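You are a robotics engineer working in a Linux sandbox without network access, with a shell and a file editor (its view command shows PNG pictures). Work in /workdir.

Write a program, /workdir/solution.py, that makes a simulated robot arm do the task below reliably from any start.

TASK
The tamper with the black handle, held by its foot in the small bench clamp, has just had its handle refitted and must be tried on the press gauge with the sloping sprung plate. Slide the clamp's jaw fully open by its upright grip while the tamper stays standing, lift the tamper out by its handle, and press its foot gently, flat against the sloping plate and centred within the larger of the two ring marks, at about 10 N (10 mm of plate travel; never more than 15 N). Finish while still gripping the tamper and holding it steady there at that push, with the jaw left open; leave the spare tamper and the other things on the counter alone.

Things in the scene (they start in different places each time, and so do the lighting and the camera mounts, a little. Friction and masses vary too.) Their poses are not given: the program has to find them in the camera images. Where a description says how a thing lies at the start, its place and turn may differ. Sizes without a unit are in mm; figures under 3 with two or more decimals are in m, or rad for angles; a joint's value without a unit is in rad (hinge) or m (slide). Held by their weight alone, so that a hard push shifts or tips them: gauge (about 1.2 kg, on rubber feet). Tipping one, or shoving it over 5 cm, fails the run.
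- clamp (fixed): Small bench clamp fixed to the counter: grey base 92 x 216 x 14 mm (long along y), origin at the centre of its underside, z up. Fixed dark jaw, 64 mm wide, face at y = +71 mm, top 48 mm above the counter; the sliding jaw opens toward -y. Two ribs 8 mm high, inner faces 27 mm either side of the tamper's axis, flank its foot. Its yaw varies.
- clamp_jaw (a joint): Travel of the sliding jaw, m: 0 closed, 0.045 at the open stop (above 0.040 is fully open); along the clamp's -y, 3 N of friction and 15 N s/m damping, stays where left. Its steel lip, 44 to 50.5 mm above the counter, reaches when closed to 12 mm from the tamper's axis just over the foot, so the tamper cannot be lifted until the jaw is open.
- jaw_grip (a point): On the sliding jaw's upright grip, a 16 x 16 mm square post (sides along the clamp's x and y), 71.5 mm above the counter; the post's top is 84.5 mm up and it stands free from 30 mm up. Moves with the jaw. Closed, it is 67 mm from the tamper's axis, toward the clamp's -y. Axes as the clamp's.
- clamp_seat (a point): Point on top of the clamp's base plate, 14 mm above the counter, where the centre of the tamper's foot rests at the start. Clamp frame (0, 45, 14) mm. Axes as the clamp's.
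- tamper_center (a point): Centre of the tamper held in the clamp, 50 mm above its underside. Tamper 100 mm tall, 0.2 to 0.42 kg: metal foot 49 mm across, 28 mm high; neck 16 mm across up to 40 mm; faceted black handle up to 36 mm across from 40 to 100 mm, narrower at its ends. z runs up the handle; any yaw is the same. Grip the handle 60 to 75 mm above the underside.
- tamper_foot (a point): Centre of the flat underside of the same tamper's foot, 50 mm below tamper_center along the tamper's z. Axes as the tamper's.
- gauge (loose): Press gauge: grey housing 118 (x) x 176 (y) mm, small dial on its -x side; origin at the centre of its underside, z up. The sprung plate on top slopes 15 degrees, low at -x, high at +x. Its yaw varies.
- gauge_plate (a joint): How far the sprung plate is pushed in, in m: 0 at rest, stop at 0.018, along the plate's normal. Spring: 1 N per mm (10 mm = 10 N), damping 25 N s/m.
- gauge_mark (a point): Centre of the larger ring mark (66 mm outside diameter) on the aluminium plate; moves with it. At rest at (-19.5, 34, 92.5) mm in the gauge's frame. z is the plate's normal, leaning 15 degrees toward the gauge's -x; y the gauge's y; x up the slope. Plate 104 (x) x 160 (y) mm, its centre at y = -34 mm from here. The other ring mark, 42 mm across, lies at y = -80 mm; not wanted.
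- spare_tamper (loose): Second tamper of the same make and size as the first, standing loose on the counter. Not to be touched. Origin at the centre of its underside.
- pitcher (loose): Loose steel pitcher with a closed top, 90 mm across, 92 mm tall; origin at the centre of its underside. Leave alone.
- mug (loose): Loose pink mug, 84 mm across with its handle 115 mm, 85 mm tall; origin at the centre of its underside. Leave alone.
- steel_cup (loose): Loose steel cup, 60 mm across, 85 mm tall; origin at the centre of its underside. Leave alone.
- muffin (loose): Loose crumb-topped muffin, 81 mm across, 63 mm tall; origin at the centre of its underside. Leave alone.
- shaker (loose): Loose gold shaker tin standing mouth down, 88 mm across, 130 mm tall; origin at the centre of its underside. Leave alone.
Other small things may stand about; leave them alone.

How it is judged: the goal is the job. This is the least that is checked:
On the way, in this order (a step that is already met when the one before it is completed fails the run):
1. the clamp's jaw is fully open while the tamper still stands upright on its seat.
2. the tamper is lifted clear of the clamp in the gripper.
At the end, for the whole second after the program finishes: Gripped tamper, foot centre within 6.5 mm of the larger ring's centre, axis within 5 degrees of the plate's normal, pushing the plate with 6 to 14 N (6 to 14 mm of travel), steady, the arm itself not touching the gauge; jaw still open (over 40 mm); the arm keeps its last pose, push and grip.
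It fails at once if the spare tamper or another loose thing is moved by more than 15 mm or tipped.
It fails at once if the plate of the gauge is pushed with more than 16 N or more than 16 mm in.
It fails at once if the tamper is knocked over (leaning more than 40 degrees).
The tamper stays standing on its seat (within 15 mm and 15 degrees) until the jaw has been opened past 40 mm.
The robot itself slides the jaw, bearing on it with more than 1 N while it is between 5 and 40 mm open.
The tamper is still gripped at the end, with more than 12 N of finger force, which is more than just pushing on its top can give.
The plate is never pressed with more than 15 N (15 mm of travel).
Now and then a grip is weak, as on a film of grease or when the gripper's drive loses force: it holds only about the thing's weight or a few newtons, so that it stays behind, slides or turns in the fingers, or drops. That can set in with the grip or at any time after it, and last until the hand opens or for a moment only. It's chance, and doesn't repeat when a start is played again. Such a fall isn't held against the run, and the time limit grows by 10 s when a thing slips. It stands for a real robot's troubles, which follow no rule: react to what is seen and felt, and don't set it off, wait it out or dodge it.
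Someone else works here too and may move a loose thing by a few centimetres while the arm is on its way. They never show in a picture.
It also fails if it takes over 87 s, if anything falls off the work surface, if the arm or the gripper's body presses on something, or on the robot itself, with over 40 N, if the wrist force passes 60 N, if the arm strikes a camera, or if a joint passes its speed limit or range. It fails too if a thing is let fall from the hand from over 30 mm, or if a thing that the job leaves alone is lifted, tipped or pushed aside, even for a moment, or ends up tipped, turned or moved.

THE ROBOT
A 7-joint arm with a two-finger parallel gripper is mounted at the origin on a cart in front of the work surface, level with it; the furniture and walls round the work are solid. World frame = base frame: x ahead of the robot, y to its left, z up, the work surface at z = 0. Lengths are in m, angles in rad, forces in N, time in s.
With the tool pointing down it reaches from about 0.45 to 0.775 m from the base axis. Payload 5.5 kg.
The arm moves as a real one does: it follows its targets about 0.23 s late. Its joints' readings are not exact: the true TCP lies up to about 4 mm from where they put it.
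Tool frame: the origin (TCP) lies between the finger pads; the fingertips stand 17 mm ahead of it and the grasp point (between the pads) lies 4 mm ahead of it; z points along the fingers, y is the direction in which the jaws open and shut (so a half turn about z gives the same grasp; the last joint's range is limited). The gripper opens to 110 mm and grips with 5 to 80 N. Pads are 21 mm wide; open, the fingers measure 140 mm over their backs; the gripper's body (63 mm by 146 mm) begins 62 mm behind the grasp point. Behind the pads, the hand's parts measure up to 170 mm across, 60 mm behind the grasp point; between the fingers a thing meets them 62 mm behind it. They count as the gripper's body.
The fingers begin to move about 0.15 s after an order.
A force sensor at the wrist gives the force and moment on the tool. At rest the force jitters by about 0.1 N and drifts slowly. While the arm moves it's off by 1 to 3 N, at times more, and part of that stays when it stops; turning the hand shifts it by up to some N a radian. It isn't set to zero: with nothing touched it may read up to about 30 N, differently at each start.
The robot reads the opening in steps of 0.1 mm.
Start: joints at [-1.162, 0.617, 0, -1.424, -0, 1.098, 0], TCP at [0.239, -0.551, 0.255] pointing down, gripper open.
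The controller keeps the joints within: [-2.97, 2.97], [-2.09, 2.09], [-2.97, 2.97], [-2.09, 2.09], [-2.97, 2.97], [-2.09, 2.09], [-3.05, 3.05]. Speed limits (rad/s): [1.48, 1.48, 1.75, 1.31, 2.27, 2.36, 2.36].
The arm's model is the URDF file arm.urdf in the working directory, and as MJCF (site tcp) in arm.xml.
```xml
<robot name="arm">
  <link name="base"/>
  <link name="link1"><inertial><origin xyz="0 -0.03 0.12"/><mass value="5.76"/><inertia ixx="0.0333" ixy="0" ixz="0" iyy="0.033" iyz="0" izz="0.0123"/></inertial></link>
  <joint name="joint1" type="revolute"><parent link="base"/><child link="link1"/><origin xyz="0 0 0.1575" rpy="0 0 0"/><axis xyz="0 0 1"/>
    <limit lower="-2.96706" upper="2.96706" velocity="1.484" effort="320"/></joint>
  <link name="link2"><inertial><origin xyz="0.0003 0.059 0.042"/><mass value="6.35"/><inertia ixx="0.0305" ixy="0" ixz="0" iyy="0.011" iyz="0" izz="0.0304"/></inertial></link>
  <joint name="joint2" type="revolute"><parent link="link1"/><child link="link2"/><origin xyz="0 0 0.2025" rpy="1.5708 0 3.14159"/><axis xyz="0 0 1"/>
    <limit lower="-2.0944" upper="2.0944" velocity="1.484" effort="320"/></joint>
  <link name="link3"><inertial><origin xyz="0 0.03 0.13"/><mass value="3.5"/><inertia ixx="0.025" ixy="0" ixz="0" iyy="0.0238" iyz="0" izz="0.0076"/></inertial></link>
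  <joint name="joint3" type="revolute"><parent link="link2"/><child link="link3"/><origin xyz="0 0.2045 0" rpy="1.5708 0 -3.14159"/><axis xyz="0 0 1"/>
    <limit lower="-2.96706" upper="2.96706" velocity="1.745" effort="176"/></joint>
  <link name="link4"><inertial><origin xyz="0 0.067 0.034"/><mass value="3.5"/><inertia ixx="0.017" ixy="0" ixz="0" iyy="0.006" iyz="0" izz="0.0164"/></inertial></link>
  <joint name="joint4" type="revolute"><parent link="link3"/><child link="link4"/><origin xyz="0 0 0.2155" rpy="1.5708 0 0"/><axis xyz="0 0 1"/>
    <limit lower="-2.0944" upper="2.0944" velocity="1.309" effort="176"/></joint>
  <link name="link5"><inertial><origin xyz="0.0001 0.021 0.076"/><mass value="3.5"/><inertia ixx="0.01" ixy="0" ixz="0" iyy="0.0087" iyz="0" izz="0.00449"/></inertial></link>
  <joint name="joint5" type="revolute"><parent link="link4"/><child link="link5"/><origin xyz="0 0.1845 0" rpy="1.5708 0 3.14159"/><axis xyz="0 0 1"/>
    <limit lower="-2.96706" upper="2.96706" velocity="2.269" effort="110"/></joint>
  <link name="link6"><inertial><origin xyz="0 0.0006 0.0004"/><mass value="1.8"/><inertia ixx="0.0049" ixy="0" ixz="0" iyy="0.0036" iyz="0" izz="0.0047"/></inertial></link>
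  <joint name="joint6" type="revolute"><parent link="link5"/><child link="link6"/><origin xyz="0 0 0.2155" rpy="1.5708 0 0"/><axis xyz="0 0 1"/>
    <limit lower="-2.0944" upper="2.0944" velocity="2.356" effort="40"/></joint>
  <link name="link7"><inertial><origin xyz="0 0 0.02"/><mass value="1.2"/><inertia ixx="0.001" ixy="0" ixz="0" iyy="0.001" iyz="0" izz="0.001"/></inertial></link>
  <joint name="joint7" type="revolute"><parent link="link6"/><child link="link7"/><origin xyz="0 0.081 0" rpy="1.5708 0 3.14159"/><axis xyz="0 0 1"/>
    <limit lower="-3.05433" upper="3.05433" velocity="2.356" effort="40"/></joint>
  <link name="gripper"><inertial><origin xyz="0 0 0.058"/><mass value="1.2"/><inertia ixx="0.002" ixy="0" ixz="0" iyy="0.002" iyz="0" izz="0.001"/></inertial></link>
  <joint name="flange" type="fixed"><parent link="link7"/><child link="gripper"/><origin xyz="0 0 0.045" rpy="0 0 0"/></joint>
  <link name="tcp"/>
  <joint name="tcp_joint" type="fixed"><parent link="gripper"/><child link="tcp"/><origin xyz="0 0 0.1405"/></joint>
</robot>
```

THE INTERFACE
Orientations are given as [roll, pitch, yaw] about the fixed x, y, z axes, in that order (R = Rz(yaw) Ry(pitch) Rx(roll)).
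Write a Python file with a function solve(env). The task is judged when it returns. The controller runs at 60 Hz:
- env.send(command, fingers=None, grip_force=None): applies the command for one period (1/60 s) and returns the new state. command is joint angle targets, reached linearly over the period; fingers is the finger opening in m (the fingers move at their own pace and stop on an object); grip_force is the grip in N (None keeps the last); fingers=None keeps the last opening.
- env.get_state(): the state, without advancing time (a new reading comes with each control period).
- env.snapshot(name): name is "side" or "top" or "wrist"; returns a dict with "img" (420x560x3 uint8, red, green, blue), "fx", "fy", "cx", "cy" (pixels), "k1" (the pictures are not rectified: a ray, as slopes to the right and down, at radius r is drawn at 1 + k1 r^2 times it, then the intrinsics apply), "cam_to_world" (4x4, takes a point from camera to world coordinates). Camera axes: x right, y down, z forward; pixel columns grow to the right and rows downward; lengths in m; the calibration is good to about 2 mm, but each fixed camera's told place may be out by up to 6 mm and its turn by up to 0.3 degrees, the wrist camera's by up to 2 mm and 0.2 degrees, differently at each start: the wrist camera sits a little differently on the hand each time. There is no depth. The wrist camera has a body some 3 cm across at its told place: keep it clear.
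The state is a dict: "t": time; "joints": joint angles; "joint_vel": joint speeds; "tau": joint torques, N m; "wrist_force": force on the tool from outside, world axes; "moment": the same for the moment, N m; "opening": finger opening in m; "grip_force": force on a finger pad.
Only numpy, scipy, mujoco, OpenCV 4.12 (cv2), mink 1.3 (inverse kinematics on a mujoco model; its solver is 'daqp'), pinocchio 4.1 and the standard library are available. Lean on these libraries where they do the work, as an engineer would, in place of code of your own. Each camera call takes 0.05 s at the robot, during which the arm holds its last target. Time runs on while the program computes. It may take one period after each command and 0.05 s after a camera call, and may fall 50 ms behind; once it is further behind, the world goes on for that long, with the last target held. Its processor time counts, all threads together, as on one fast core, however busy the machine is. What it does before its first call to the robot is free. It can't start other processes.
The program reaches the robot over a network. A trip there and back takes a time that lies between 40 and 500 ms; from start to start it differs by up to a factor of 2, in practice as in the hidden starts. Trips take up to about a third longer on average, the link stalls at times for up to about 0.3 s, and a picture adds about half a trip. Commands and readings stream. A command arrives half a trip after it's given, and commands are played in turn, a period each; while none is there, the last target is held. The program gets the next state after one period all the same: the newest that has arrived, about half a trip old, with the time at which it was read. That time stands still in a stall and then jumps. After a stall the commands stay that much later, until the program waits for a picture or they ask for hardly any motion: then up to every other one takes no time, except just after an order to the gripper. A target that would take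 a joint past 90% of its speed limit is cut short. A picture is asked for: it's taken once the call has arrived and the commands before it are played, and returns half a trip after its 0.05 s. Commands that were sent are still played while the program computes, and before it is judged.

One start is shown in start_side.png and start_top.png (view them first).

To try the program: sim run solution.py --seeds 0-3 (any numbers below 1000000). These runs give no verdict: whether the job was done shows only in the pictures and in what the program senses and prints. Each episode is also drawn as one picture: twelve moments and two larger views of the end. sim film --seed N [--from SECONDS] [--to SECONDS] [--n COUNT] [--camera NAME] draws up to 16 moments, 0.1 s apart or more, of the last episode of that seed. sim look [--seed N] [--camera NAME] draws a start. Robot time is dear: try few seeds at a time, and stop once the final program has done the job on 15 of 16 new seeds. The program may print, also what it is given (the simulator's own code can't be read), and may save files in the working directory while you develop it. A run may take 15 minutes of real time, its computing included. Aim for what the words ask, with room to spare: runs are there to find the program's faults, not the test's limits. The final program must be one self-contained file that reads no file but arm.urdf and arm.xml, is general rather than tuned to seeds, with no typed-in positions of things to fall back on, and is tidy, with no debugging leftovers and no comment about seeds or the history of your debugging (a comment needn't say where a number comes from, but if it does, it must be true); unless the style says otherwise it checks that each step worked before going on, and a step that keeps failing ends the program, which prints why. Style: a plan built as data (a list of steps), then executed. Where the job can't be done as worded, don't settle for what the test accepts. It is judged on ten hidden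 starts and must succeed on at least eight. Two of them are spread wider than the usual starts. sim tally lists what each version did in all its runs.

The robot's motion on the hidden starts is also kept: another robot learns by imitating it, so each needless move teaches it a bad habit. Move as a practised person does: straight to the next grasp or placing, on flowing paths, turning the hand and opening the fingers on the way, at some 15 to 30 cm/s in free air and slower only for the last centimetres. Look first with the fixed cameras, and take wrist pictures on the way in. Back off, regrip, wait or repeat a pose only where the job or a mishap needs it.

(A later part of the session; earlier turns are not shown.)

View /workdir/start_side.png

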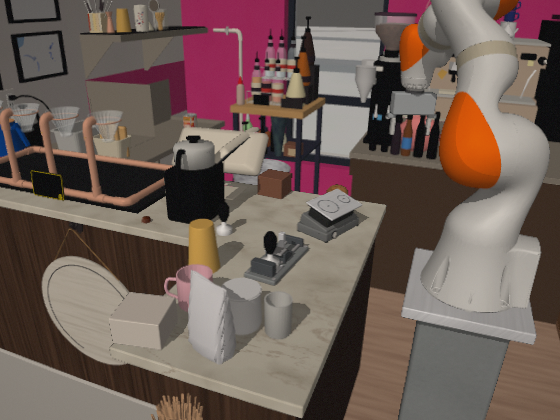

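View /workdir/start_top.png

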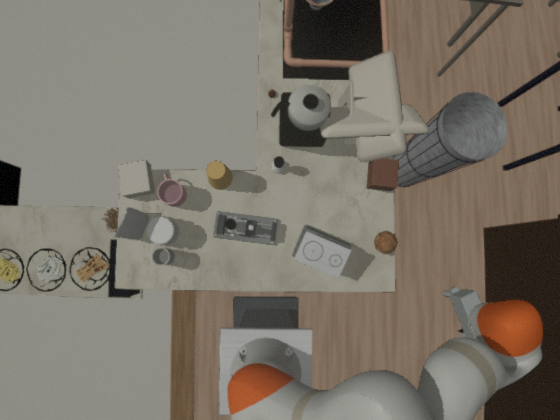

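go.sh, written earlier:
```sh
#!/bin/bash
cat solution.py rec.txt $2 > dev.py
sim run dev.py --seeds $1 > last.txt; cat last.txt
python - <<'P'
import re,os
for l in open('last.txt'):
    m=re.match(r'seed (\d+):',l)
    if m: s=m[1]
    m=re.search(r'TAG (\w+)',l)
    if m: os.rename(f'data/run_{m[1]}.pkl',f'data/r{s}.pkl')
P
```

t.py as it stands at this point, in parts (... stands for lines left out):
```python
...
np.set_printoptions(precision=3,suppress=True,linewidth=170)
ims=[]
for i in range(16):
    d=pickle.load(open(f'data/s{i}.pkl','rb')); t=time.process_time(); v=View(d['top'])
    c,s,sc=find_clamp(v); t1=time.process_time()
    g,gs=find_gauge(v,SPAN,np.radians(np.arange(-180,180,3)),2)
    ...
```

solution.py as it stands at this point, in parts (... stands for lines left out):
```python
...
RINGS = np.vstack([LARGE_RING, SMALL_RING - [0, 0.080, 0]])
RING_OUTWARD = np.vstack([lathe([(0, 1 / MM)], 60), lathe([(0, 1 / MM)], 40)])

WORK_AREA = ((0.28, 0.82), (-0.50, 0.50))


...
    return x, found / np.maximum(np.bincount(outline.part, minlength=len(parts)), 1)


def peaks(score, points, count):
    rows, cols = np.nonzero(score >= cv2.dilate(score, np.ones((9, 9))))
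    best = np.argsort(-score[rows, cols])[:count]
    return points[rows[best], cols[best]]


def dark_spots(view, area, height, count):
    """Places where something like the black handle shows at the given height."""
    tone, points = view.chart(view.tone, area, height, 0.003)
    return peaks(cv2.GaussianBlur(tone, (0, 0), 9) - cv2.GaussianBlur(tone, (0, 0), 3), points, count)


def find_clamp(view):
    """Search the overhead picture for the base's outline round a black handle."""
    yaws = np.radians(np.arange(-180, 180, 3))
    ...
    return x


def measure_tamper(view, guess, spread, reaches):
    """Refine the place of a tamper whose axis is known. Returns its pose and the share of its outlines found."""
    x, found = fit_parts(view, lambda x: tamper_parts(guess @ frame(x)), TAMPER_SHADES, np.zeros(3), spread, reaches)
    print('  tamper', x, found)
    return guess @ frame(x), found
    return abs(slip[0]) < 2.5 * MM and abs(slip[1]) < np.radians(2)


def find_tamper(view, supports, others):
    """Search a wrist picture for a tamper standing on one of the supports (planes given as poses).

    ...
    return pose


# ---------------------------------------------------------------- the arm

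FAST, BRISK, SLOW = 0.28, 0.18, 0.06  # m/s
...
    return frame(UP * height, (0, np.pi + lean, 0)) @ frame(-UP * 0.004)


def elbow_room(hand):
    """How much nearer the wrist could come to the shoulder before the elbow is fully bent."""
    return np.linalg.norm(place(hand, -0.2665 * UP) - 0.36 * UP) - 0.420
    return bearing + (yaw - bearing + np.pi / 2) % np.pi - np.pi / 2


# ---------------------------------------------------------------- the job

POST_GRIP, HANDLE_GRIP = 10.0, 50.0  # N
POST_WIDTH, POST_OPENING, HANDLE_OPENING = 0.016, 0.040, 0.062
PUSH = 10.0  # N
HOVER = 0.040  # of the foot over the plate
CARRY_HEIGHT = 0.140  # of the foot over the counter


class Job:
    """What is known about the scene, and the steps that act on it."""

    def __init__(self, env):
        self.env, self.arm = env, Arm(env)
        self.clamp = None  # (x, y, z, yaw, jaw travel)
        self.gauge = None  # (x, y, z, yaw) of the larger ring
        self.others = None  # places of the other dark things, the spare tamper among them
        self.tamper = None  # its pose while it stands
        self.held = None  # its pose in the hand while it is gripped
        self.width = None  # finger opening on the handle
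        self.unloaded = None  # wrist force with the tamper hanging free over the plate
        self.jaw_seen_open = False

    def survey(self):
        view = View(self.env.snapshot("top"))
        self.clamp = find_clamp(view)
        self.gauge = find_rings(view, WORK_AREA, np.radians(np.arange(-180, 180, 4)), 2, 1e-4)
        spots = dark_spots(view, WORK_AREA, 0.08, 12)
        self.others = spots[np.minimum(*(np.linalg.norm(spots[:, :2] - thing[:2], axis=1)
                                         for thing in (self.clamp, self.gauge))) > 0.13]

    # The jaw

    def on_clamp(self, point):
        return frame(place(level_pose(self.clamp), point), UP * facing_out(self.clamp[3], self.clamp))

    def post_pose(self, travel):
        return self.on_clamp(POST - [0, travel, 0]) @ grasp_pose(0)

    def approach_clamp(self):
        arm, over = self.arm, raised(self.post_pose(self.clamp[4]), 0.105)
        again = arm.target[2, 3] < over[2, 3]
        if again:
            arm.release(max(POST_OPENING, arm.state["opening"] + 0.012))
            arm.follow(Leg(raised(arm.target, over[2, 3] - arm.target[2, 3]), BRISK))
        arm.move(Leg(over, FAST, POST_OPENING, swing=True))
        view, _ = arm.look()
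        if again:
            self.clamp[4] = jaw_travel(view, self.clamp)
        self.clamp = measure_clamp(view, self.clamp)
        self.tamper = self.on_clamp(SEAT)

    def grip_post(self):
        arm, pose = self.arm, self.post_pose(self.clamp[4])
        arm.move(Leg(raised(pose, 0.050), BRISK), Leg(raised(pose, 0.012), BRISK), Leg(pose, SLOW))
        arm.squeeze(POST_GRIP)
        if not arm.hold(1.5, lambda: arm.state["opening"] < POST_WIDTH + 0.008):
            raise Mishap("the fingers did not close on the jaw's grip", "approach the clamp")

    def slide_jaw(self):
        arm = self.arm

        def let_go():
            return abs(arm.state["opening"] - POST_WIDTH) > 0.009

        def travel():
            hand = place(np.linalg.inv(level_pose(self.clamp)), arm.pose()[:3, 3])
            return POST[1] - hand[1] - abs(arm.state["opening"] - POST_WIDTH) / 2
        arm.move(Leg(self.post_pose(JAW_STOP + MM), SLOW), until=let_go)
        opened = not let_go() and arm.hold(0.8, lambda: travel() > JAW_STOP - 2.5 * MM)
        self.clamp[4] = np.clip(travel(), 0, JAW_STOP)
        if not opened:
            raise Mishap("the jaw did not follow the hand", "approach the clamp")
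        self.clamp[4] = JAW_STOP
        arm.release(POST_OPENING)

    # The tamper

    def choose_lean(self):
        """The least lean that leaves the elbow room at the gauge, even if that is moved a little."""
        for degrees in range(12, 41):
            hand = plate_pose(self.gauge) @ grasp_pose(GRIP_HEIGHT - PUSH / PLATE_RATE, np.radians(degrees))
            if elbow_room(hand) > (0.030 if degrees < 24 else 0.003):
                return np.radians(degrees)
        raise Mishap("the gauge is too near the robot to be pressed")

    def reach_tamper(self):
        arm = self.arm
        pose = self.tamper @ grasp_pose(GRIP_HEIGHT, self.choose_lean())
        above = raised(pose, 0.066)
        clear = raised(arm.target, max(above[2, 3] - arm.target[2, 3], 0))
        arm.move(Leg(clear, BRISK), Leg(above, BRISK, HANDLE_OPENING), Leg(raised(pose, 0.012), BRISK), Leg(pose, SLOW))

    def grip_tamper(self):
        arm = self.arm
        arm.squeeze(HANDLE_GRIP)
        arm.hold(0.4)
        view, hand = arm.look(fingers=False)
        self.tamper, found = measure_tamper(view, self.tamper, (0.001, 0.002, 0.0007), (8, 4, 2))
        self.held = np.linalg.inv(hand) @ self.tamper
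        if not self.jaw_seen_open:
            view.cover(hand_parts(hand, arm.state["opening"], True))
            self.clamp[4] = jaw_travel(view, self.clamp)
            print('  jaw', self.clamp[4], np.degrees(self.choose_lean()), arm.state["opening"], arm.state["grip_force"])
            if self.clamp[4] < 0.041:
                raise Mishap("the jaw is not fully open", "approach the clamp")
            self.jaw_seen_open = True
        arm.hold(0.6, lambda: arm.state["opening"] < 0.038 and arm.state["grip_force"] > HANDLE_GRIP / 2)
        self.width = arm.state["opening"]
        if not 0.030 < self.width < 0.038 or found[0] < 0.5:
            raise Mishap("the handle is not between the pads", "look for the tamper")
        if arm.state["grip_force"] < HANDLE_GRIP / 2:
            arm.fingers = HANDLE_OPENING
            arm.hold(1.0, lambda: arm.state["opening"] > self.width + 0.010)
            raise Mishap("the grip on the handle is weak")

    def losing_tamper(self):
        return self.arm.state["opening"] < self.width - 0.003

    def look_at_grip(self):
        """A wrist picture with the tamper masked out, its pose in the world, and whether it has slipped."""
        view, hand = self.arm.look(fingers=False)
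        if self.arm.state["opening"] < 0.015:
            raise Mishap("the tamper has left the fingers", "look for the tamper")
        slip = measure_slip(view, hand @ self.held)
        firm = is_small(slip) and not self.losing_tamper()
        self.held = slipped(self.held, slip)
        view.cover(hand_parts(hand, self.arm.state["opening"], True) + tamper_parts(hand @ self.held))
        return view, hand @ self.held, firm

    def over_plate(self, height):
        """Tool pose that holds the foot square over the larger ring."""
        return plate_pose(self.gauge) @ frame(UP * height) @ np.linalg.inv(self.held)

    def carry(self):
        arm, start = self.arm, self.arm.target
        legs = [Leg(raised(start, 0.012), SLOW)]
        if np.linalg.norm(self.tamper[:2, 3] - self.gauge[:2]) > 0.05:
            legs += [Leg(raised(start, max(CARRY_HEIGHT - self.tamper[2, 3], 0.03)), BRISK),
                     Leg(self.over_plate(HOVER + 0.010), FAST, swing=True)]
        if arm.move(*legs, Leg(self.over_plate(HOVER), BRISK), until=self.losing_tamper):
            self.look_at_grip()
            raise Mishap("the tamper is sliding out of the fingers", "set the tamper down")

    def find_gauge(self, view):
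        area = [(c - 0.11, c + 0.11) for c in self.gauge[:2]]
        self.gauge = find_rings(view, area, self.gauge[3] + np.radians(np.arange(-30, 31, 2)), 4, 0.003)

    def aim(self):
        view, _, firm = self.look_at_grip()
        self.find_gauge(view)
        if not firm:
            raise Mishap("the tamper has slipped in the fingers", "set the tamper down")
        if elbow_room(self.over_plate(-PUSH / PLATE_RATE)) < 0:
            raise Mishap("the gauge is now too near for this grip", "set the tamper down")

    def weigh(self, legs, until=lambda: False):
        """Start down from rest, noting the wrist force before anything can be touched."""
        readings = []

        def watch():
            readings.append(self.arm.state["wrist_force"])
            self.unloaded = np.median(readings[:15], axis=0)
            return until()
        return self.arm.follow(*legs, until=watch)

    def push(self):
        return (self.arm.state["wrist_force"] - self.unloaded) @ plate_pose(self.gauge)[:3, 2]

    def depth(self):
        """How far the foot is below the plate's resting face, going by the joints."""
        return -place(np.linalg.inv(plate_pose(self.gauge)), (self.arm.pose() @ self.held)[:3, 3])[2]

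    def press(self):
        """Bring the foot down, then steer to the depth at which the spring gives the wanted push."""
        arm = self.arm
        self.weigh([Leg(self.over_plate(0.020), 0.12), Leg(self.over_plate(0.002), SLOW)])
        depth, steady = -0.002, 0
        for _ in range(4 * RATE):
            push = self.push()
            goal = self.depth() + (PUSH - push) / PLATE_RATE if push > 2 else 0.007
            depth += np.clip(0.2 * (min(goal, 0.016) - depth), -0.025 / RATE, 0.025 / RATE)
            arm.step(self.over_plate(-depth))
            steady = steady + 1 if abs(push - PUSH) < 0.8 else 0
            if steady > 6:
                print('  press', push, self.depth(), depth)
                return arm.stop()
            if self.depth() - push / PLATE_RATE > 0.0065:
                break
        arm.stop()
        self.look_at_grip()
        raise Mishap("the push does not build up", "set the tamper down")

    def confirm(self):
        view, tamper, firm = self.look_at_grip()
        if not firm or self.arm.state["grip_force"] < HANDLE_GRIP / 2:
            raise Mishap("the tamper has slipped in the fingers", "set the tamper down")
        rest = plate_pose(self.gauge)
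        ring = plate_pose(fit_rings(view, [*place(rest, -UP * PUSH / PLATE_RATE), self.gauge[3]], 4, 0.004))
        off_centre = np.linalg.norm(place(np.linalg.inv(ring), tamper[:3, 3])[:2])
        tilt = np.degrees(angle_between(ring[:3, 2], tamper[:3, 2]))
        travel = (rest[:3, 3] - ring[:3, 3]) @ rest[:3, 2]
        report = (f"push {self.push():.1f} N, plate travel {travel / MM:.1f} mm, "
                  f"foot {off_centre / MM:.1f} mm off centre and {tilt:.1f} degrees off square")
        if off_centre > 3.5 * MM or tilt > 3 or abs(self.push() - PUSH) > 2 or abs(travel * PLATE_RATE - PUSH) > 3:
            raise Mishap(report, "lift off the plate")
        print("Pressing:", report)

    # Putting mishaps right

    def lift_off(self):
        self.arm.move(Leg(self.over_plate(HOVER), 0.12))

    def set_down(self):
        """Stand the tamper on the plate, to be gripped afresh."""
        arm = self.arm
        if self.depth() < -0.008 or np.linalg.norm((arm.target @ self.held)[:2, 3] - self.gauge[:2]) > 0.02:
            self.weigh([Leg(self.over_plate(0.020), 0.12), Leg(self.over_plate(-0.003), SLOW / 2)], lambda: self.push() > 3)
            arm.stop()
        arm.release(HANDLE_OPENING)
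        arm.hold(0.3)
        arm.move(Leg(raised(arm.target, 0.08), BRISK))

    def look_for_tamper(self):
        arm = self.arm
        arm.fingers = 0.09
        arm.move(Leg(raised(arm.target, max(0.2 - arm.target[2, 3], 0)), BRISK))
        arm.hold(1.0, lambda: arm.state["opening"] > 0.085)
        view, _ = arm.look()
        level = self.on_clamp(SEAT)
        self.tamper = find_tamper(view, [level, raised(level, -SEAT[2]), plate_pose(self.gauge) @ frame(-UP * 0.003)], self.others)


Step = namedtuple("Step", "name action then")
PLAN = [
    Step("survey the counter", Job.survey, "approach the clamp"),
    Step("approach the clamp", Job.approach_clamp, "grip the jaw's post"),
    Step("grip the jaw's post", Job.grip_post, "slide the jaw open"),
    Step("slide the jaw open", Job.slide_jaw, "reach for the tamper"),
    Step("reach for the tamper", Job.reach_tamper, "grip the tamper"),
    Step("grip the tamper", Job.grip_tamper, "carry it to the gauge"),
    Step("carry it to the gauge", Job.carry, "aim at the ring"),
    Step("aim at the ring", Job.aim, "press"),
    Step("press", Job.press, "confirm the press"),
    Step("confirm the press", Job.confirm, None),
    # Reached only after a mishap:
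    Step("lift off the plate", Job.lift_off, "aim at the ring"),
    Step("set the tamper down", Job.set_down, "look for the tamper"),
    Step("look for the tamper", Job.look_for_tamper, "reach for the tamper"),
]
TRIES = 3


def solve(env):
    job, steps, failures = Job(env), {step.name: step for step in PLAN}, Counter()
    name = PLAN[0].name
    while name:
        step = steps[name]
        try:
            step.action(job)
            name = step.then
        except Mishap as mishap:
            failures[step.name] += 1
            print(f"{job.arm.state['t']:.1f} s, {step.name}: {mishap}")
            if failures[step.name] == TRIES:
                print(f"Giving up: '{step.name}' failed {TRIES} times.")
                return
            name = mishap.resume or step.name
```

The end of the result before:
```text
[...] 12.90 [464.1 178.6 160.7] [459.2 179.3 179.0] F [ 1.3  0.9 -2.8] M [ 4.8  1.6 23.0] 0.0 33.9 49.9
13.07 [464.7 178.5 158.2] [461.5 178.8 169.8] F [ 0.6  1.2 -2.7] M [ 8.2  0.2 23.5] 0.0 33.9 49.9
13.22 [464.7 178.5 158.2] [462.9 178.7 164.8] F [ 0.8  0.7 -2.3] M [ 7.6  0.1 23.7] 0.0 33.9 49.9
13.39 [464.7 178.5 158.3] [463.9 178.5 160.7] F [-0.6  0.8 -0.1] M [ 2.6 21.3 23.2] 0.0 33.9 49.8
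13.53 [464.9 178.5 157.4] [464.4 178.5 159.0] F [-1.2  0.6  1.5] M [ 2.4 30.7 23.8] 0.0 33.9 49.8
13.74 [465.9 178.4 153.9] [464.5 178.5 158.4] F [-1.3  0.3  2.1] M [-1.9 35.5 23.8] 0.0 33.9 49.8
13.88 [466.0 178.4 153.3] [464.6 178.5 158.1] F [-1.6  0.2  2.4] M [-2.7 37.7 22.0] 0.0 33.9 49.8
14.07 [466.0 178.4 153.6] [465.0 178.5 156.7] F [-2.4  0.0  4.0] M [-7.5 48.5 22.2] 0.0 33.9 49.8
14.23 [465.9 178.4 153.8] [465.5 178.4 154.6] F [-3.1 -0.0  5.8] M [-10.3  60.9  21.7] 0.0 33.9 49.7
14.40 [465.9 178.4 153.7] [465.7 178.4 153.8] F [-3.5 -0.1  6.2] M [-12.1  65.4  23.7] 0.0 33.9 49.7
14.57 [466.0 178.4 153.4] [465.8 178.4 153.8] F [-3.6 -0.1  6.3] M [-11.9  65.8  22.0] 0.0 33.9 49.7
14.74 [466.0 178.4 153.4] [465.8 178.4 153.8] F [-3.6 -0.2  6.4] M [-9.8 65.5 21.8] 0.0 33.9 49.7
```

```bash
cd /workdir; cp data/r3.pkl data/r3a.pkl; cat > x_short.txt <<'E'
PLAN[7]=Step("aim at the ring",lambda j:j.look_at_grip(),None)
E
./go.sh 3 x_short.txt
```

```text
seed 3: ran (13.53 s, 0.07 s of it while the program computed)
  peaks (forces smoothed over 0.04 s; joint_speed as a share of its limit): {'wrist_N': 16.04, 'joint_speed': 0.42}; upsets: ['gauge was moved 25 mm at 4.7 s']
  printed:
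      rings [0.458  0.178  0.0925 0.2292] 1.0 1.0
      clamp [ 0.5574 -0.118   0.0001  0.1418 -0.0004] [1.     0.9143 0.8545 0.6875 0.9388 0.9259 0.9771]
      tamper [ 0.0009 -0.0005  0.0009] [1.     0.9683]
      jaw 0.04653120052685088 12.000000000000002 0.033872 49.84780258542742
      slip [ 0.0001 -0.0156] [1.]
    end 11.7
    TAG 46b532
seed 3 drawn, picture: /workdir/pics/film_24_3.png
1 run
```

```bash
cd /workdir; python - <<'E'
s=open('solution.py').read()
def sub(a,b,new):
    global s
    i=s.index(a); j=s.index(b,i); s=s[:i]+new+s[j:]
def rep(a,b):
    global s
    assert a in s,a
    s=s.replace(a,b)
rep("WORK_AREA = (","GAUGE_BODY = block((-55, 85), (-125, 55), (-92.5, 15))  # round the larger ring, in level axes\n\nWORK_AREA = (")
sub("def find_tamper","# ---------------------------------------------------------------- the arm",'''def tipped(centre, bearing, tilt):
    """Pose of a tamper from its handle's centre and the way it leans; its y axis is level."""
    return frame(centre, UP * bearing) @ frame(turn=(0, tilt, 0)) @ frame(-UP * GRIP_HEIGHT)


def find_tamper(view, floors, others):
    """Search a wrist picture for the tamper, standing on one of the floors (heights) or fallen over.

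    others are the places of dark things that are known not to be it.
    """
    eye = view.pose[:3, 3]
    rests = [(floor + GRIP_HEIGHT, 0.0, 0.0) for floor in floors]
    rests += [(floors[0] + height, bearing, np.radians(tilt)) for bearing in np.radians(np.arange(0, 360, 30))
              for height, tilt in ((0.021, 93), (0.045, 80), (0.075, 40))]
    trials = []
    for spot in dark_spots(view, [(c - 0.33, c + 0.33) for c in eye[:2]], 0.05, 3, others):
        for height, bearing, tilt in rests:
            x = [*(eye + (spot - eye) * (height - eye[2]) / (spot[2] - eye[2])), bearing, tilt]
            trials.append((edge_score(view, tamper_parts(tipped(x[:3], *x[3:])), TAMPER_SHADES, 4.0), x))
    trials = [x for _, x in sorted(trials, reverse=True)]
    fits = []
    for x in [x for x in trials if x[4] == 0][:2] + [x for x in trials if x[4] > 0][:4]:
        standing = x[4] == 0
        x, found = fit_parts(view, lambda p: tamper_parts(tipped(p[:3], *p[3:])), TAMPER_SHADES, x,
                             (0.01, 0.01, 0.001, 1e-4, 1e-4) if standing else (0.01, 0.01, 0.005, 0.3, 0.1), (10, 5, 2))
        print('  cand', x, found)
        if found[0] > 0.7:
            fits.append((found @ (2, 1) + 0.2 * standing, list(x)))
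    if not fits:
        raise Mishap("the tamper is not to be seen")
    x = max(fits)[1]
    return tipped(x[:3], *x[3:])


def find_free_spot(view, obstacles, near):
    """A bare patch of counter within easy reach, in the overhead picture and clear of the known obstacles."""
    cell = 0.004
    tone, points = view.chart(view.tone, WORK_AREA, 0.0, cell)
    bare = (cv2.morphologyEx(tone, cv2.MORPH_GRADIENT, np.ones((3, 3))) < 0.09).astype(np.uint8)
    for corners in obstacles:
        cells = (corners[:, 1::-1] - points[0, 0, 1::-1]) / cell
        cv2.fillConvexPoly(bare, cv2.convexHull(cells.astype(np.int32)), 0)
    room = cv2.distanceTransform(bare, cv2.DIST_L2, 5) * cell
    radius = np.hypot(points[..., 0], points[..., 1])
    usable = (radius > 0.46) & (radius < 0.62) & (points[..., 0] > 0.38) & (abs(points[..., 1]) < 0.3) & (room > 0.05)
    if not usable.any():
        raise Mishap("there is no free place on the counter to stand the tamper")
    score = np.minimum(room, 0.10) - 0.08 * np.linalg.norm(points[..., :2] - near[:2], axis=2)
    return points[usable][score[usable].argmax()]


''')
sub("def dark_spots","def find_clamp",'''def dark_spots(view, area, height, count, known=()):
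    """Places where something like the black handle shows at the given height, the known ones left out."""
    tone, points = view.chart(view.tone, area, height, 0.003)
    score = cv2.GaussianBlur(tone, (0, 0), 9) - cv2.GaussianBlur(tone, (0, 0), 3)
    score *= view.chart((view.hidden == 0).astype(np.float32), area, height, 0.003)[0] > 0.99
    for spot in known:
        score *= np.linalg.norm(points[..., :2] - spot[:2], axis=2) > 0.05
    return peaks(score, points, count, 0.15)


''')
rep('''def peaks(score, points, count):
    rows, cols = np.nonzero(score >= cv2.dilate(score, np.ones((9, 9))))''','''def peaks(score, points, count, least=0.0):
    rows, cols = np.nonzero(score >= np.maximum(cv2.dilate(score, np.ones((9, 9))), least))''')
sub("# ---------------------------------------------------------------- the job","Step = namedtuple",'''# ---------------------------------------------------------------- the job

LIGHT_GRIP, POST_GRIP, HANDLE_GRIP = 6.0, 10.0, 50.0  # N
POST_WIDTH, POST_OPENING, HANDLE_OPENING = 0.016, 0.040, 0.062
PUSH = 10.0  # N
HOVER = 0.040  # of the foot over the plate
CARRY_HEIGHT = 0.140  # of the foot over the counter


class Job:
    """What is known about the scene, and the steps that act on it."""

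    def __init__(self, env):
        self.env, self.arm = env, Arm(env)
        self.overhead = None  # the overhead picture of the start
        self.clamp = None  # (x, y, z, yaw, jaw travel)
        self.gauge = None  # (x, y, z, yaw) of the larger ring
        self.others = None  # places of the other dark things, the spare tamper among them
        self.tamper = None  # its pose when it is not gripped
        self.held = None  # its pose in the hand when it is
        self.width = None  # finger opening on the handle
        self.unloaded = None  # wrist force with the tamper hanging free over the plate
        self.jaw_seen_open = False

    def survey(self):
        self.overhead = view = View(self.env.snapshot("top"))
        self.clamp = find_clamp(view)
        self.gauge = find_rings(view, WORK_AREA, np.radians(np.arange(-180, 180, 4)), 2, 1e-4)
        self.others = [spot for spot in dark_spots(view, WORK_AREA, 0.06, 20)
                       if min(np.linalg.norm(spot[:2] - thing[:2]) for thing in (self.clamp, self.gauge)) > 0.14]

    # The jaw

    def on_clamp(self, point):
        return frame(place(level_pose(self.clamp), point), UP * facing_out(self.clamp[3], self.clamp))

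    def post_pose(self, travel):
        return self.on_clamp(POST - [0, travel, 0]) @ grasp_pose(0)

    def approach_clamp(self):
        arm, over = self.arm, raised(self.post_pose(self.clamp[4]), 0.105)
        backing_off = arm.target[2, 3] < over[2, 3] - 0.02
        if backing_off:
            arm.release(max(POST_OPENING, arm.state["opening"] + 0.012))
            arm.follow(Leg(at_height(arm.target, over[2, 3]), BRISK))
        arm.move(Leg(over, FAST, POST_OPENING, swing=True))
        view, _ = arm.look()
        if backing_off:
            self.clamp[4] = jaw_travel(view, self.clamp)
        self.clamp = measure_clamp(view, self.clamp)
        self.tamper = self.on_clamp(SEAT)

    def grip_post(self):
        arm, pose = self.arm, self.post_pose(self.clamp[4])
        arm.move(Leg(raised(pose, 0.050), BRISK), Leg(raised(pose, 0.012), BRISK), Leg(pose, SLOW))
        arm.squeeze(POST_GRIP)
        if not arm.hold(1.5, lambda: arm.state["opening"] < POST_WIDTH + 0.008):
            raise Mishap("the fingers did not close on the post")

    def slide_jaw(self):
        arm = self.arm

        def let_go():
            return abs(arm.state["opening"] - POST_WIDTH) > 0.009

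        def travel():
            hand = place(np.linalg.inv(level_pose(self.clamp)), arm.pose()[:3, 3])
            return POST[1] - hand[1] - abs(arm.state["opening"] - POST_WIDTH) / 2
        arm.move(Leg(self.post_pose(JAW_STOP + MM), SLOW), until=let_go)
        if let_go() or not arm.hold(1.0, lambda: travel() > JAW_STOP - 3 * MM and not let_go()):
            self.clamp[4] = np.clip(travel(), 0, JAW_STOP)
            raise Mishap("the jaw did not follow the hand")
        self.clamp[4] = JAW_STOP
        arm.release(POST_OPENING)

    # The tamper

    def choose_lean(self):
        """The least lean that leaves the elbow room here and at the gauge, even if that is moved a little."""
        for degrees in range(12, 41):
            grasp = grasp_pose(GRIP_HEIGHT, np.radians(degrees))
            at_gauge = elbow_room(plate_pose(self.gauge) @ frame(-UP * PUSH / PLATE_RATE) @ grasp)
            if at_gauge > (0.030 if degrees < 24 else 0.003) and elbow_room(self.tamper @ grasp) > 0.003:
                return np.radians(degrees)
        raise Mishap("the gauge or the tamper is too near the robot")

    def come_down_to(self, pose, clearance):
        """Go up and over to a grasp, and come straight down on it."""
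        arm, above = self.arm, raised(pose, clearance)
        arm.follow(Leg(at_height(arm.target, max(above[2, 3], arm.target[2, 3])), BRISK),
                   Leg(above, BRISK, HANDLE_OPENING))
        free = arm.state["wrist_force"]
        if arm.move(Leg(raised(pose, 0.012), BRISK), Leg(pose, SLOW),
                    until=lambda: np.linalg.norm(arm.state["wrist_force"] - free) > 12):
            raise Mishap("the hand met something on the way down")

    def reach_tamper(self):
        self.come_down_to(self.tamper @ grasp_pose(GRIP_HEIGHT, self.choose_lean()), 0.066)

    def grip_tamper(self):
        arm = self.arm
        arm.squeeze(HANDLE_GRIP)
        arm.hold(0.4)
        view, hand = arm.look(fingers=False)
        self.tamper, found = measure_tamper(view, self.tamper)
        self.held = np.linalg.inv(hand) @ self.tamper
        if not self.jaw_seen_open:
            view.cover(hand_parts(hand, arm.state["opening"], True))
            self.clamp[4] = jaw_travel(view, self.clamp)
            print('  jaw', self.clamp[4], np.degrees(self.choose_lean()), arm.state["opening"], arm.state["grip_force"])
            if self.clamp[4] < 0.041:
                raise Mishap("the jaw is not fully open", "approach the clamp")
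            self.jaw_seen_open = True
        arm.hold(0.6, lambda: arm.state["opening"] < 0.038 and not self.grip_is_weak())
        self.width = arm.state["opening"]
        if not 0.030 < self.width < 0.038 or found[0] < 0.5:
            raise Mishap("the handle is not between the pads")
        if self.grip_is_weak():
            arm.fingers = HANDLE_OPENING
            arm.hold(1.0, lambda: arm.state["opening"] > self.width + 0.010)
            raise Mishap("the grip on the handle is weak", "grip the tamper")

    def grip_is_weak(self):
        return self.arm.state["grip_force"] < HANDLE_GRIP / 2

    def losing_tamper(self):
        return self.arm.state["opening"] < self.width - 0.003 or self.grip_is_weak()

    def check_in_hand(self):
        if self.arm.state["opening"] < 0.014:
            raise Mishap("the tamper has left the fingers", "look for the tamper")

    def look_at_grip(self):
        """A wrist picture with the tamper masked out, its pose in the world, and whether it is held firmly."""
        view, hand = self.arm.look(fingers=False)
        self.check_in_hand()
        slip = measure_slip(view, hand @ self.held)
        self.held = slipped(self.held, slip)
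        view.cover(hand_parts(hand, self.arm.state["opening"], True) + tamper_parts(hand @ self.held))
        return view, hand @ self.held, is_small(slip) and not self.losing_tamper()

    def at_carry_height(self):
        foot = (self.arm.target @ self.held)[2, 3]
        return raised(self.arm.target, max(CARRY_HEIGHT - foot, 0))

    def over_plate(self, height):
        """Tool pose that holds the foot square over the larger ring."""
        return plate_pose(self.gauge) @ frame(UP * height) @ np.linalg.inv(self.held)

    def carry(self):
        arm, lifted = self.arm, self.at_carry_height()
        unseated = at_height(arm.target, min(arm.target[2, 3] + 0.012, lifted[2, 3]))
        if arm.move(Leg(unseated, SLOW), Leg(lifted, BRISK), Leg(self.over_plate(HOVER + 0.010), FAST, swing=True),
                    Leg(self.over_plate(HOVER), BRISK), until=self.losing_tamper):
            if self.look_at_grip()[2]:
                raise Mishap("the grip gave for a moment", "carry it to the gauge")
            raise Mishap("the tamper is slipping in the fingers")

    # The gauge

    def aim(self):
        view, _, firm = self.look_at_grip()
        area = [(c - 0.11, c + 0.11) for c in self.gauge[:2]]
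        self.gauge = find_rings(view, area, self.gauge[3] + np.radians(np.arange(-30, 31, 2)), 4, 0.003)
        if not firm:
            raise Mishap("the tamper has slipped in the fingers", "set the tamper down")
        if elbow_room(self.over_plate(-PUSH / PLATE_RATE)) < -0.003:
            raise Mishap("the gauge is now too near for this grip", "set the tamper down")

    def push(self):
        return (self.arm.state["wrist_force"] - self.unloaded) @ plate_pose(self.gauge)[:3, 2]

    def depth(self):
        """How far the foot is below the plate's resting face, going by the joints."""
        return -place(np.linalg.inv(plate_pose(self.gauge)), (self.arm.pose() @ self.held)[:3, 3])[2]

    def press(self):
        """Bring the foot down, then steer to the depth at which the spring gives the wanted push."""
        arm, readings = self.arm, []
        arm.follow(Leg(self.over_plate(0.020), 0.12), Leg(self.over_plate(0.002), SLOW),
                   until=lambda: readings.append(arm.state["wrist_force"]))
        self.unloaded = np.median(readings[:15], axis=0)
        depth, steady = -0.002, 0
        for elapsed in np.arange(0, 5, 1 / RATE):
            push = self.push()
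            goal = self.depth() + (PUSH - push) / PLATE_RATE if push > 2 else 0.004 + 0.004 * elapsed
            depth += np.clip(0.2 * (min(goal, 0.016) - depth), -0.025 / RATE, 0.025 / RATE)
            arm.step(self.over_plate(-depth))
            steady = steady + 1 if abs(push - PUSH) < 0.8 else 0
            if steady > 6:
                print('  press', push, self.depth(), depth)
                return
            if self.depth() - push / PLATE_RATE > 0.0065 or self.losing_tamper():
                break
        arm.stop()
        if self.look_at_grip()[2]:
            raise Mishap("the push did not build up as it should")
        raise Mishap("the tamper slides in the fingers under the push", "set the tamper down")

    def confirm(self):
        view, tamper, firm = self.look_at_grip()
        if not firm:
            raise Mishap("the tamper has slipped in the fingers", "set the tamper down")
        rest = plate_pose(self.gauge)
        ring = plate_pose(fit_rings(view, [*place(rest, -UP * PUSH / PLATE_RATE), self.gauge[3]], 4, 0.004))
        off_centre = np.linalg.norm(place(np.linalg.inv(ring), tamper[:3, 3])[:2])
        tilt = np.degrees(angle_between(ring[:3, 2], tamper[:3, 2]))
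        travel = (rest[:3, 3] - ring[:3, 3]) @ rest[:3, 2]
        self.arm.stop()
        report = (f"push {self.push():.1f} N, plate travel {travel / MM:.1f} mm, "
                  f"foot {off_centre / MM:.1f} mm off centre and {tilt:.1f} degrees off square")
        if off_centre > 3.5 * MM or tilt > 3 or abs(self.push() - PUSH) > 2 or abs(travel * PLATE_RATE - PUSH) > 3:
            raise Mishap(report)
        print("Pressing:", report)

    # Putting mishaps right

    def lift_off(self):
        self.arm.move(Leg(self.over_plate(HOVER), 0.12))

    def set_down(self):
        """Stand the tamper on a bare patch of counter to grip it afresh; it would slide off the plate."""
        arm = self.arm
        obstacles = [clamp_parts(self.clamp)[-1], place(level_pose(self.gauge), GAUGE_BODY)]
        spot = find_free_spot(self.overhead, obstacles, arm.target[:3, 3]) + UP * self.clamp[2]
        pose = frame(spot, UP * np.arctan2(spot[1], spot[0])) @ np.linalg.inv(self.held)
        arm.follow(Leg(self.at_carry_height(), 0.12), Leg(raised(pose, CARRY_HEIGHT), BRISK, swing=True),
                   Leg(raised(pose, 0.025), BRISK), Leg(raised(pose, 0.010), SLOW), until=lambda: self.check_in_hand())
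        arm.stop()
        arm.squeeze(POST_GRIP)  # light enough to slide in the pads if the foot lands early
        arm.move(Leg(pose, SLOW / 2))
        arm.release(HANDLE_OPENING)
        self.tamper = pose @ self.held

    def look_for_tamper(self):
        """Look from where the hand is, then from higher up, and again from close by if need be."""
        arm, floors = self.arm, self.clamp[2] + np.array([0, SEAT[2], 0.022])

        def find_from(pose):
            arm.move(Leg(at_height(arm.target, max(arm.target[2, 3], min(pose[2, 3], 0.2))), BRISK), Leg(pose, BRISK))
            return find_tamper(arm.look()[0], floors, self.others)
        arm.release(max(0.07, arm.state["opening"]))
        arm.hold(1.0, lambda: arm.state["opening"] > 0.05)
        try:
            tamper = find_from(at_height(arm.target, max(arm.target[2, 3], 0.17)))
        except Mishap:
            tamper = find_from(vantage(arm.target[:3, 3], 0.32))
        if tamper[2, 2] < 0.99 or np.linalg.norm(tamper[:3, 3] - arm.target[:3, 3]) > 0.25:
            tamper = find_from(vantage(place(tamper, UP * 0.05), 0.19))
        self.tamper = tamper
        if tamper[2, 2] < 0.99:
            raise Mishap("the tamper has fallen over", "pick up the fallen tamper")
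        self.tamper = frame(tamper[:3, 3], UP * np.arctan2(tamper[1, 3], tamper[0, 3]))

    def pick_up_fallen(self):
        """Lift it by the handle in a light grip, so that its heavy foot swings down under the hand."""
        arm, axis = self.arm, self.tamper[:3, 2]
        centre = place(self.tamper, UP * (GRIP_HEIGHT + 0.005))
        centre[2] = max(centre[2], self.clamp[2] + 0.020)
        level = frame(centre, UP * facing_out(np.arctan2(axis[1], axis[0]), centre))
        grasps = [level @ grasp_pose(0, lean) for lean in np.radians(np.arange(0, 36, 5))]
        pose = next((grasp for grasp in grasps if elbow_room(grasp) > 0.003), None)
        if pose is None:
            raise Mishap("the tamper lies too near the robot to be picked up")
        self.come_down_to(pose, 0.12)
        arm.squeeze(LIGHT_GRIP)
        arm.hold(1.5, lambda: arm.state["grip_force"] > LIGHT_GRIP / 2)
        arm.move(Leg(raised(pose, 0.085), SLOW))
        arm.squeeze(HANDLE_GRIP)
        arm.hold(0.5)
        self.width = arm.state["opening"]
        self.held = np.linalg.inv(pose) @ level @ frame(-UP * (GRIP_HEIGHT + 0.005))
        self.look_at_grip()


''')
s=s[:s.index("Step = namedtuple")]+'''# Each step names the one that follows it, and the one to go on with if it fails.
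Step = namedtuple("Step", "name action then otherwise")
PLAN = [
    Step("survey the counter", Job.survey, "approach the clamp", "survey the counter"),
    Step("approach the clamp", Job.approach_clamp, "grip the post", "approach the clamp"),
    Step("grip the post", Job.grip_post, "slide the jaw open", "approach the clamp"),
    Step("slide the jaw open", Job.slide_jaw, "reach for the tamper", "approach the clamp"),
    Step("reach for the tamper", Job.reach_tamper, "grip the tamper", "look for the tamper"),
    Step("grip the tamper", Job.grip_tamper, "carry it to the gauge", "look for the tamper"),
    Step("carry it to the gauge", Job.carry, "aim at the ring", "set the tamper down"),
    Step("aim at the ring", Job.aim, "press", "aim at the ring"),
    Step("press", Job.press, "confirm the press", "lift off the plate"),
    Step("confirm the press", Job.confirm, None, "lift off the plate"),
    # Reached only after a mishap:
    Step("lift off the plate", Job.lift_off, "aim at the ring", "lift off the plate"),
    Step("set the tamper down", Job.set_down, "look for the tamper", "set the tamper down"),
    Step("look for the tamper", Job.look_for_tamper, "reach for the tamper", "look for the tamper"),
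    Step("pick up the fallen tamper", Job.pick_up_fallen, "set the tamper down", "look for the tamper"),
]
TRIES = 4


def solve(env):
    job, steps, failures = Job(env), {step.name: step for step in PLAN}, Counter()
    name = PLAN[0].name
    while name:
        step = steps[name]
        try:
            step.action(job)
            name = step.then
        except Mishap as mishap:
            failures[step.name] += 1
            print(f"{job.arm.state['t']:.1f} s, {step.name}: {mishap}")
            job.arm.stop()
            if failures[step.name] == TRIES:
                print(f"Giving up: '{step.name}' failed {TRIES} times.")
                return
            name = mishap.resume or step.otherwise
'''
rep('''def spun(''','''def at_height(pose, height):
    return raised(pose, height - pose[2, 3])


def spun(''')
rep('''def elbow_room(''','''def vantage(point, height):
    """Upright tool pose from which the wrist camera has a place on the counter in view."""
    bearing, radius = np.arctan2(point[1], point[0]), np.clip(np.hypot(*point[:2]) - 0.02, 0.43, 0.62)
    return frame(turn=UP * bearing) @ frame((radius, 0, height)) @ grasp_pose(0)


def elbow_room(''')
rep('def measure_tamper(view, guess, spread, reaches):','def measure_tamper(view, guess):')
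rep('''    x, found = fit_parts(view, lambda x: tamper_parts(guess @ frame(x)), TAMPER_SHADES, np.zeros(3), spread, reaches)''','''    x, found = fit_parts(view, lambda p: tamper_parts(guess @ frame(p)), TAMPER_SHADES,
                         np.zeros(3), (0.001, 0.002, 0.0007), (8, 4, 2))''')
open('solution.py','w').write(s)
E
cat > t.py <<'E'
import pickle,time,solution; from solution import *
solution.print=lambda *a:None
np.set_printoptions(precision=3,suppress=True,linewidth=170)
ims=[]
for i in range(16):
    d=pickle.load(open(f'data/s{i}.pkl','rb')); v=View(d['top'])
    class E: snapshot=lambda s,n:d[n]
    j=Job.__new__(Job); j.env=E(); t=time.process_time(); j.survey(); t=time.process_time()-t
    sp=find_free_spot(v,[clamp_parts(j.clamp)[-1], place(level_pose(j.gauge), GAUGE_BODY)],j.gauge)
    j.tamper=j.on_clamp(SEAT); print(i,j.clamp,j.gauge,sp,np.degrees(j.choose_lean()),round(t,2))
    im=cv2.resize(d['top']['img'][...,::-1],None,fx=2,fy=2,interpolation=cv2.INTER_CUBIC)
    for u in v.project(np.vstack([lathe([(0,25),(0,60)])+sp])): cv2.circle(im,tuple(np.round(u*2+.5).astype(int)),1,(0,0,255),-1)
    for u in v.project(np.array(j.others)): cv2.circle(im,tuple(np.round(u*2+.5).astype(int)),4,(0,255,0),-1)
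    ims.append(im[260:600,310:800])
cv2.imwrite('m.png',np.vstack([np.hstack(ims[i:i+4]) for i in range(0,16,4)]))
E
OMP_NUM_THREADS=1 python t.py
```

View /workdir/m.png

```text
0 [ 0.537  0.033  0.    -0.091 -0.   ] [ 0.391 -0.165  0.092 -0.303] [ 0.572 -0.216  0.   ] 23.0 0.15
1 [ 0.416 -0.217  0.    -0.035  0.   ] [ 0.482  0.185  0.092 -0.109] [ 0.536 -0.044  0.   ] 12.000000000000002 0.15
2 [ 0.44  -0.105  0.     0.261  0.   ] [0.455 0.181 0.093 0.015] [ 0.604 -0.036  0.   ] 12.000000000000002 0.15
3 [ 0.562 -0.123  0.     0.137  0.   ] [0.458 0.178 0.092 0.229] [ 0.42  -0.196  0.   ] 12.000000000000002 0.15
4 [ 0.443 -0.225  0.    -0.251  0.   ] [ 0.47   0.167  0.092 -0.233] [ 0.564 -0.056  0.   ] 12.000000000000002 0.14
5 [ 0.519  0.093  0.    -0.213  0.   ] [ 0.4   -0.19   0.092  0.005] [ 0.584 -0.156  0.   ] 19.0 0.14
6 [ 0.584 -0.017  0.    -0.096  0.   ] [ 0.408 -0.206  0.092 -0.135] [0.448 0.116 0.   ] 16.0 0.13
7 [ 0.551  0.099  0.     0.014 -0.   ] [ 0.61  -0.139  0.092 -0.323] [ 0.452 -0.1    0.   ] 12.000000000000002 0.14
8 [0.435 0.129 0.    0.23  0.   ] [ 0.463 -0.205  0.092 -0.103] [ 0.552 -0.06   0.   ] 12.000000000000002 0.14
9 [ 0.47  -0.123  0.     0.049  0.   ] [0.41  0.15  0.092 0.122] [0.572 0.2   0.   ] 21.0 0.14
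10 [ 0.525  0.071  0.    -0.284  0.   ] [ 0.428 -0.18   0.092  0.269] [ 0.604 -0.124  0.   ] 14.0 0.14
11 [ 0.483  0.061  0.    -0.372 -0.   ] [ 0.484 -0.159  0.092 -0.298] [ 0.588 -0.032  0.   ] 12.000000000000002 0.14
12 [ 0.469  0.07   0.    -0.245  0.   ] [ 0.417 -0.154  0.092 -0.249] [ 0.608 -0.1    0.   ] 19.0 0.15
13 [0.439 0.125 0.    0.178 0.   ] [ 0.436 -0.094  0.092  0.196] [ 0.604 -0.012  0.   ] 19.0 0.14
14 [ 0.539 -0.263  0.     0.293  0.   ] [0.429 0.026 0.092 0.177] [0.424 0.18  0.   ] 22.0 0.15
15 [ 0.472 -0.123  0.     0.322  0.   ] [ 0.453  0.168  0.092 -0.38 ] [0.604 0.036 0.   ] 12.000000000000002 0.15
```

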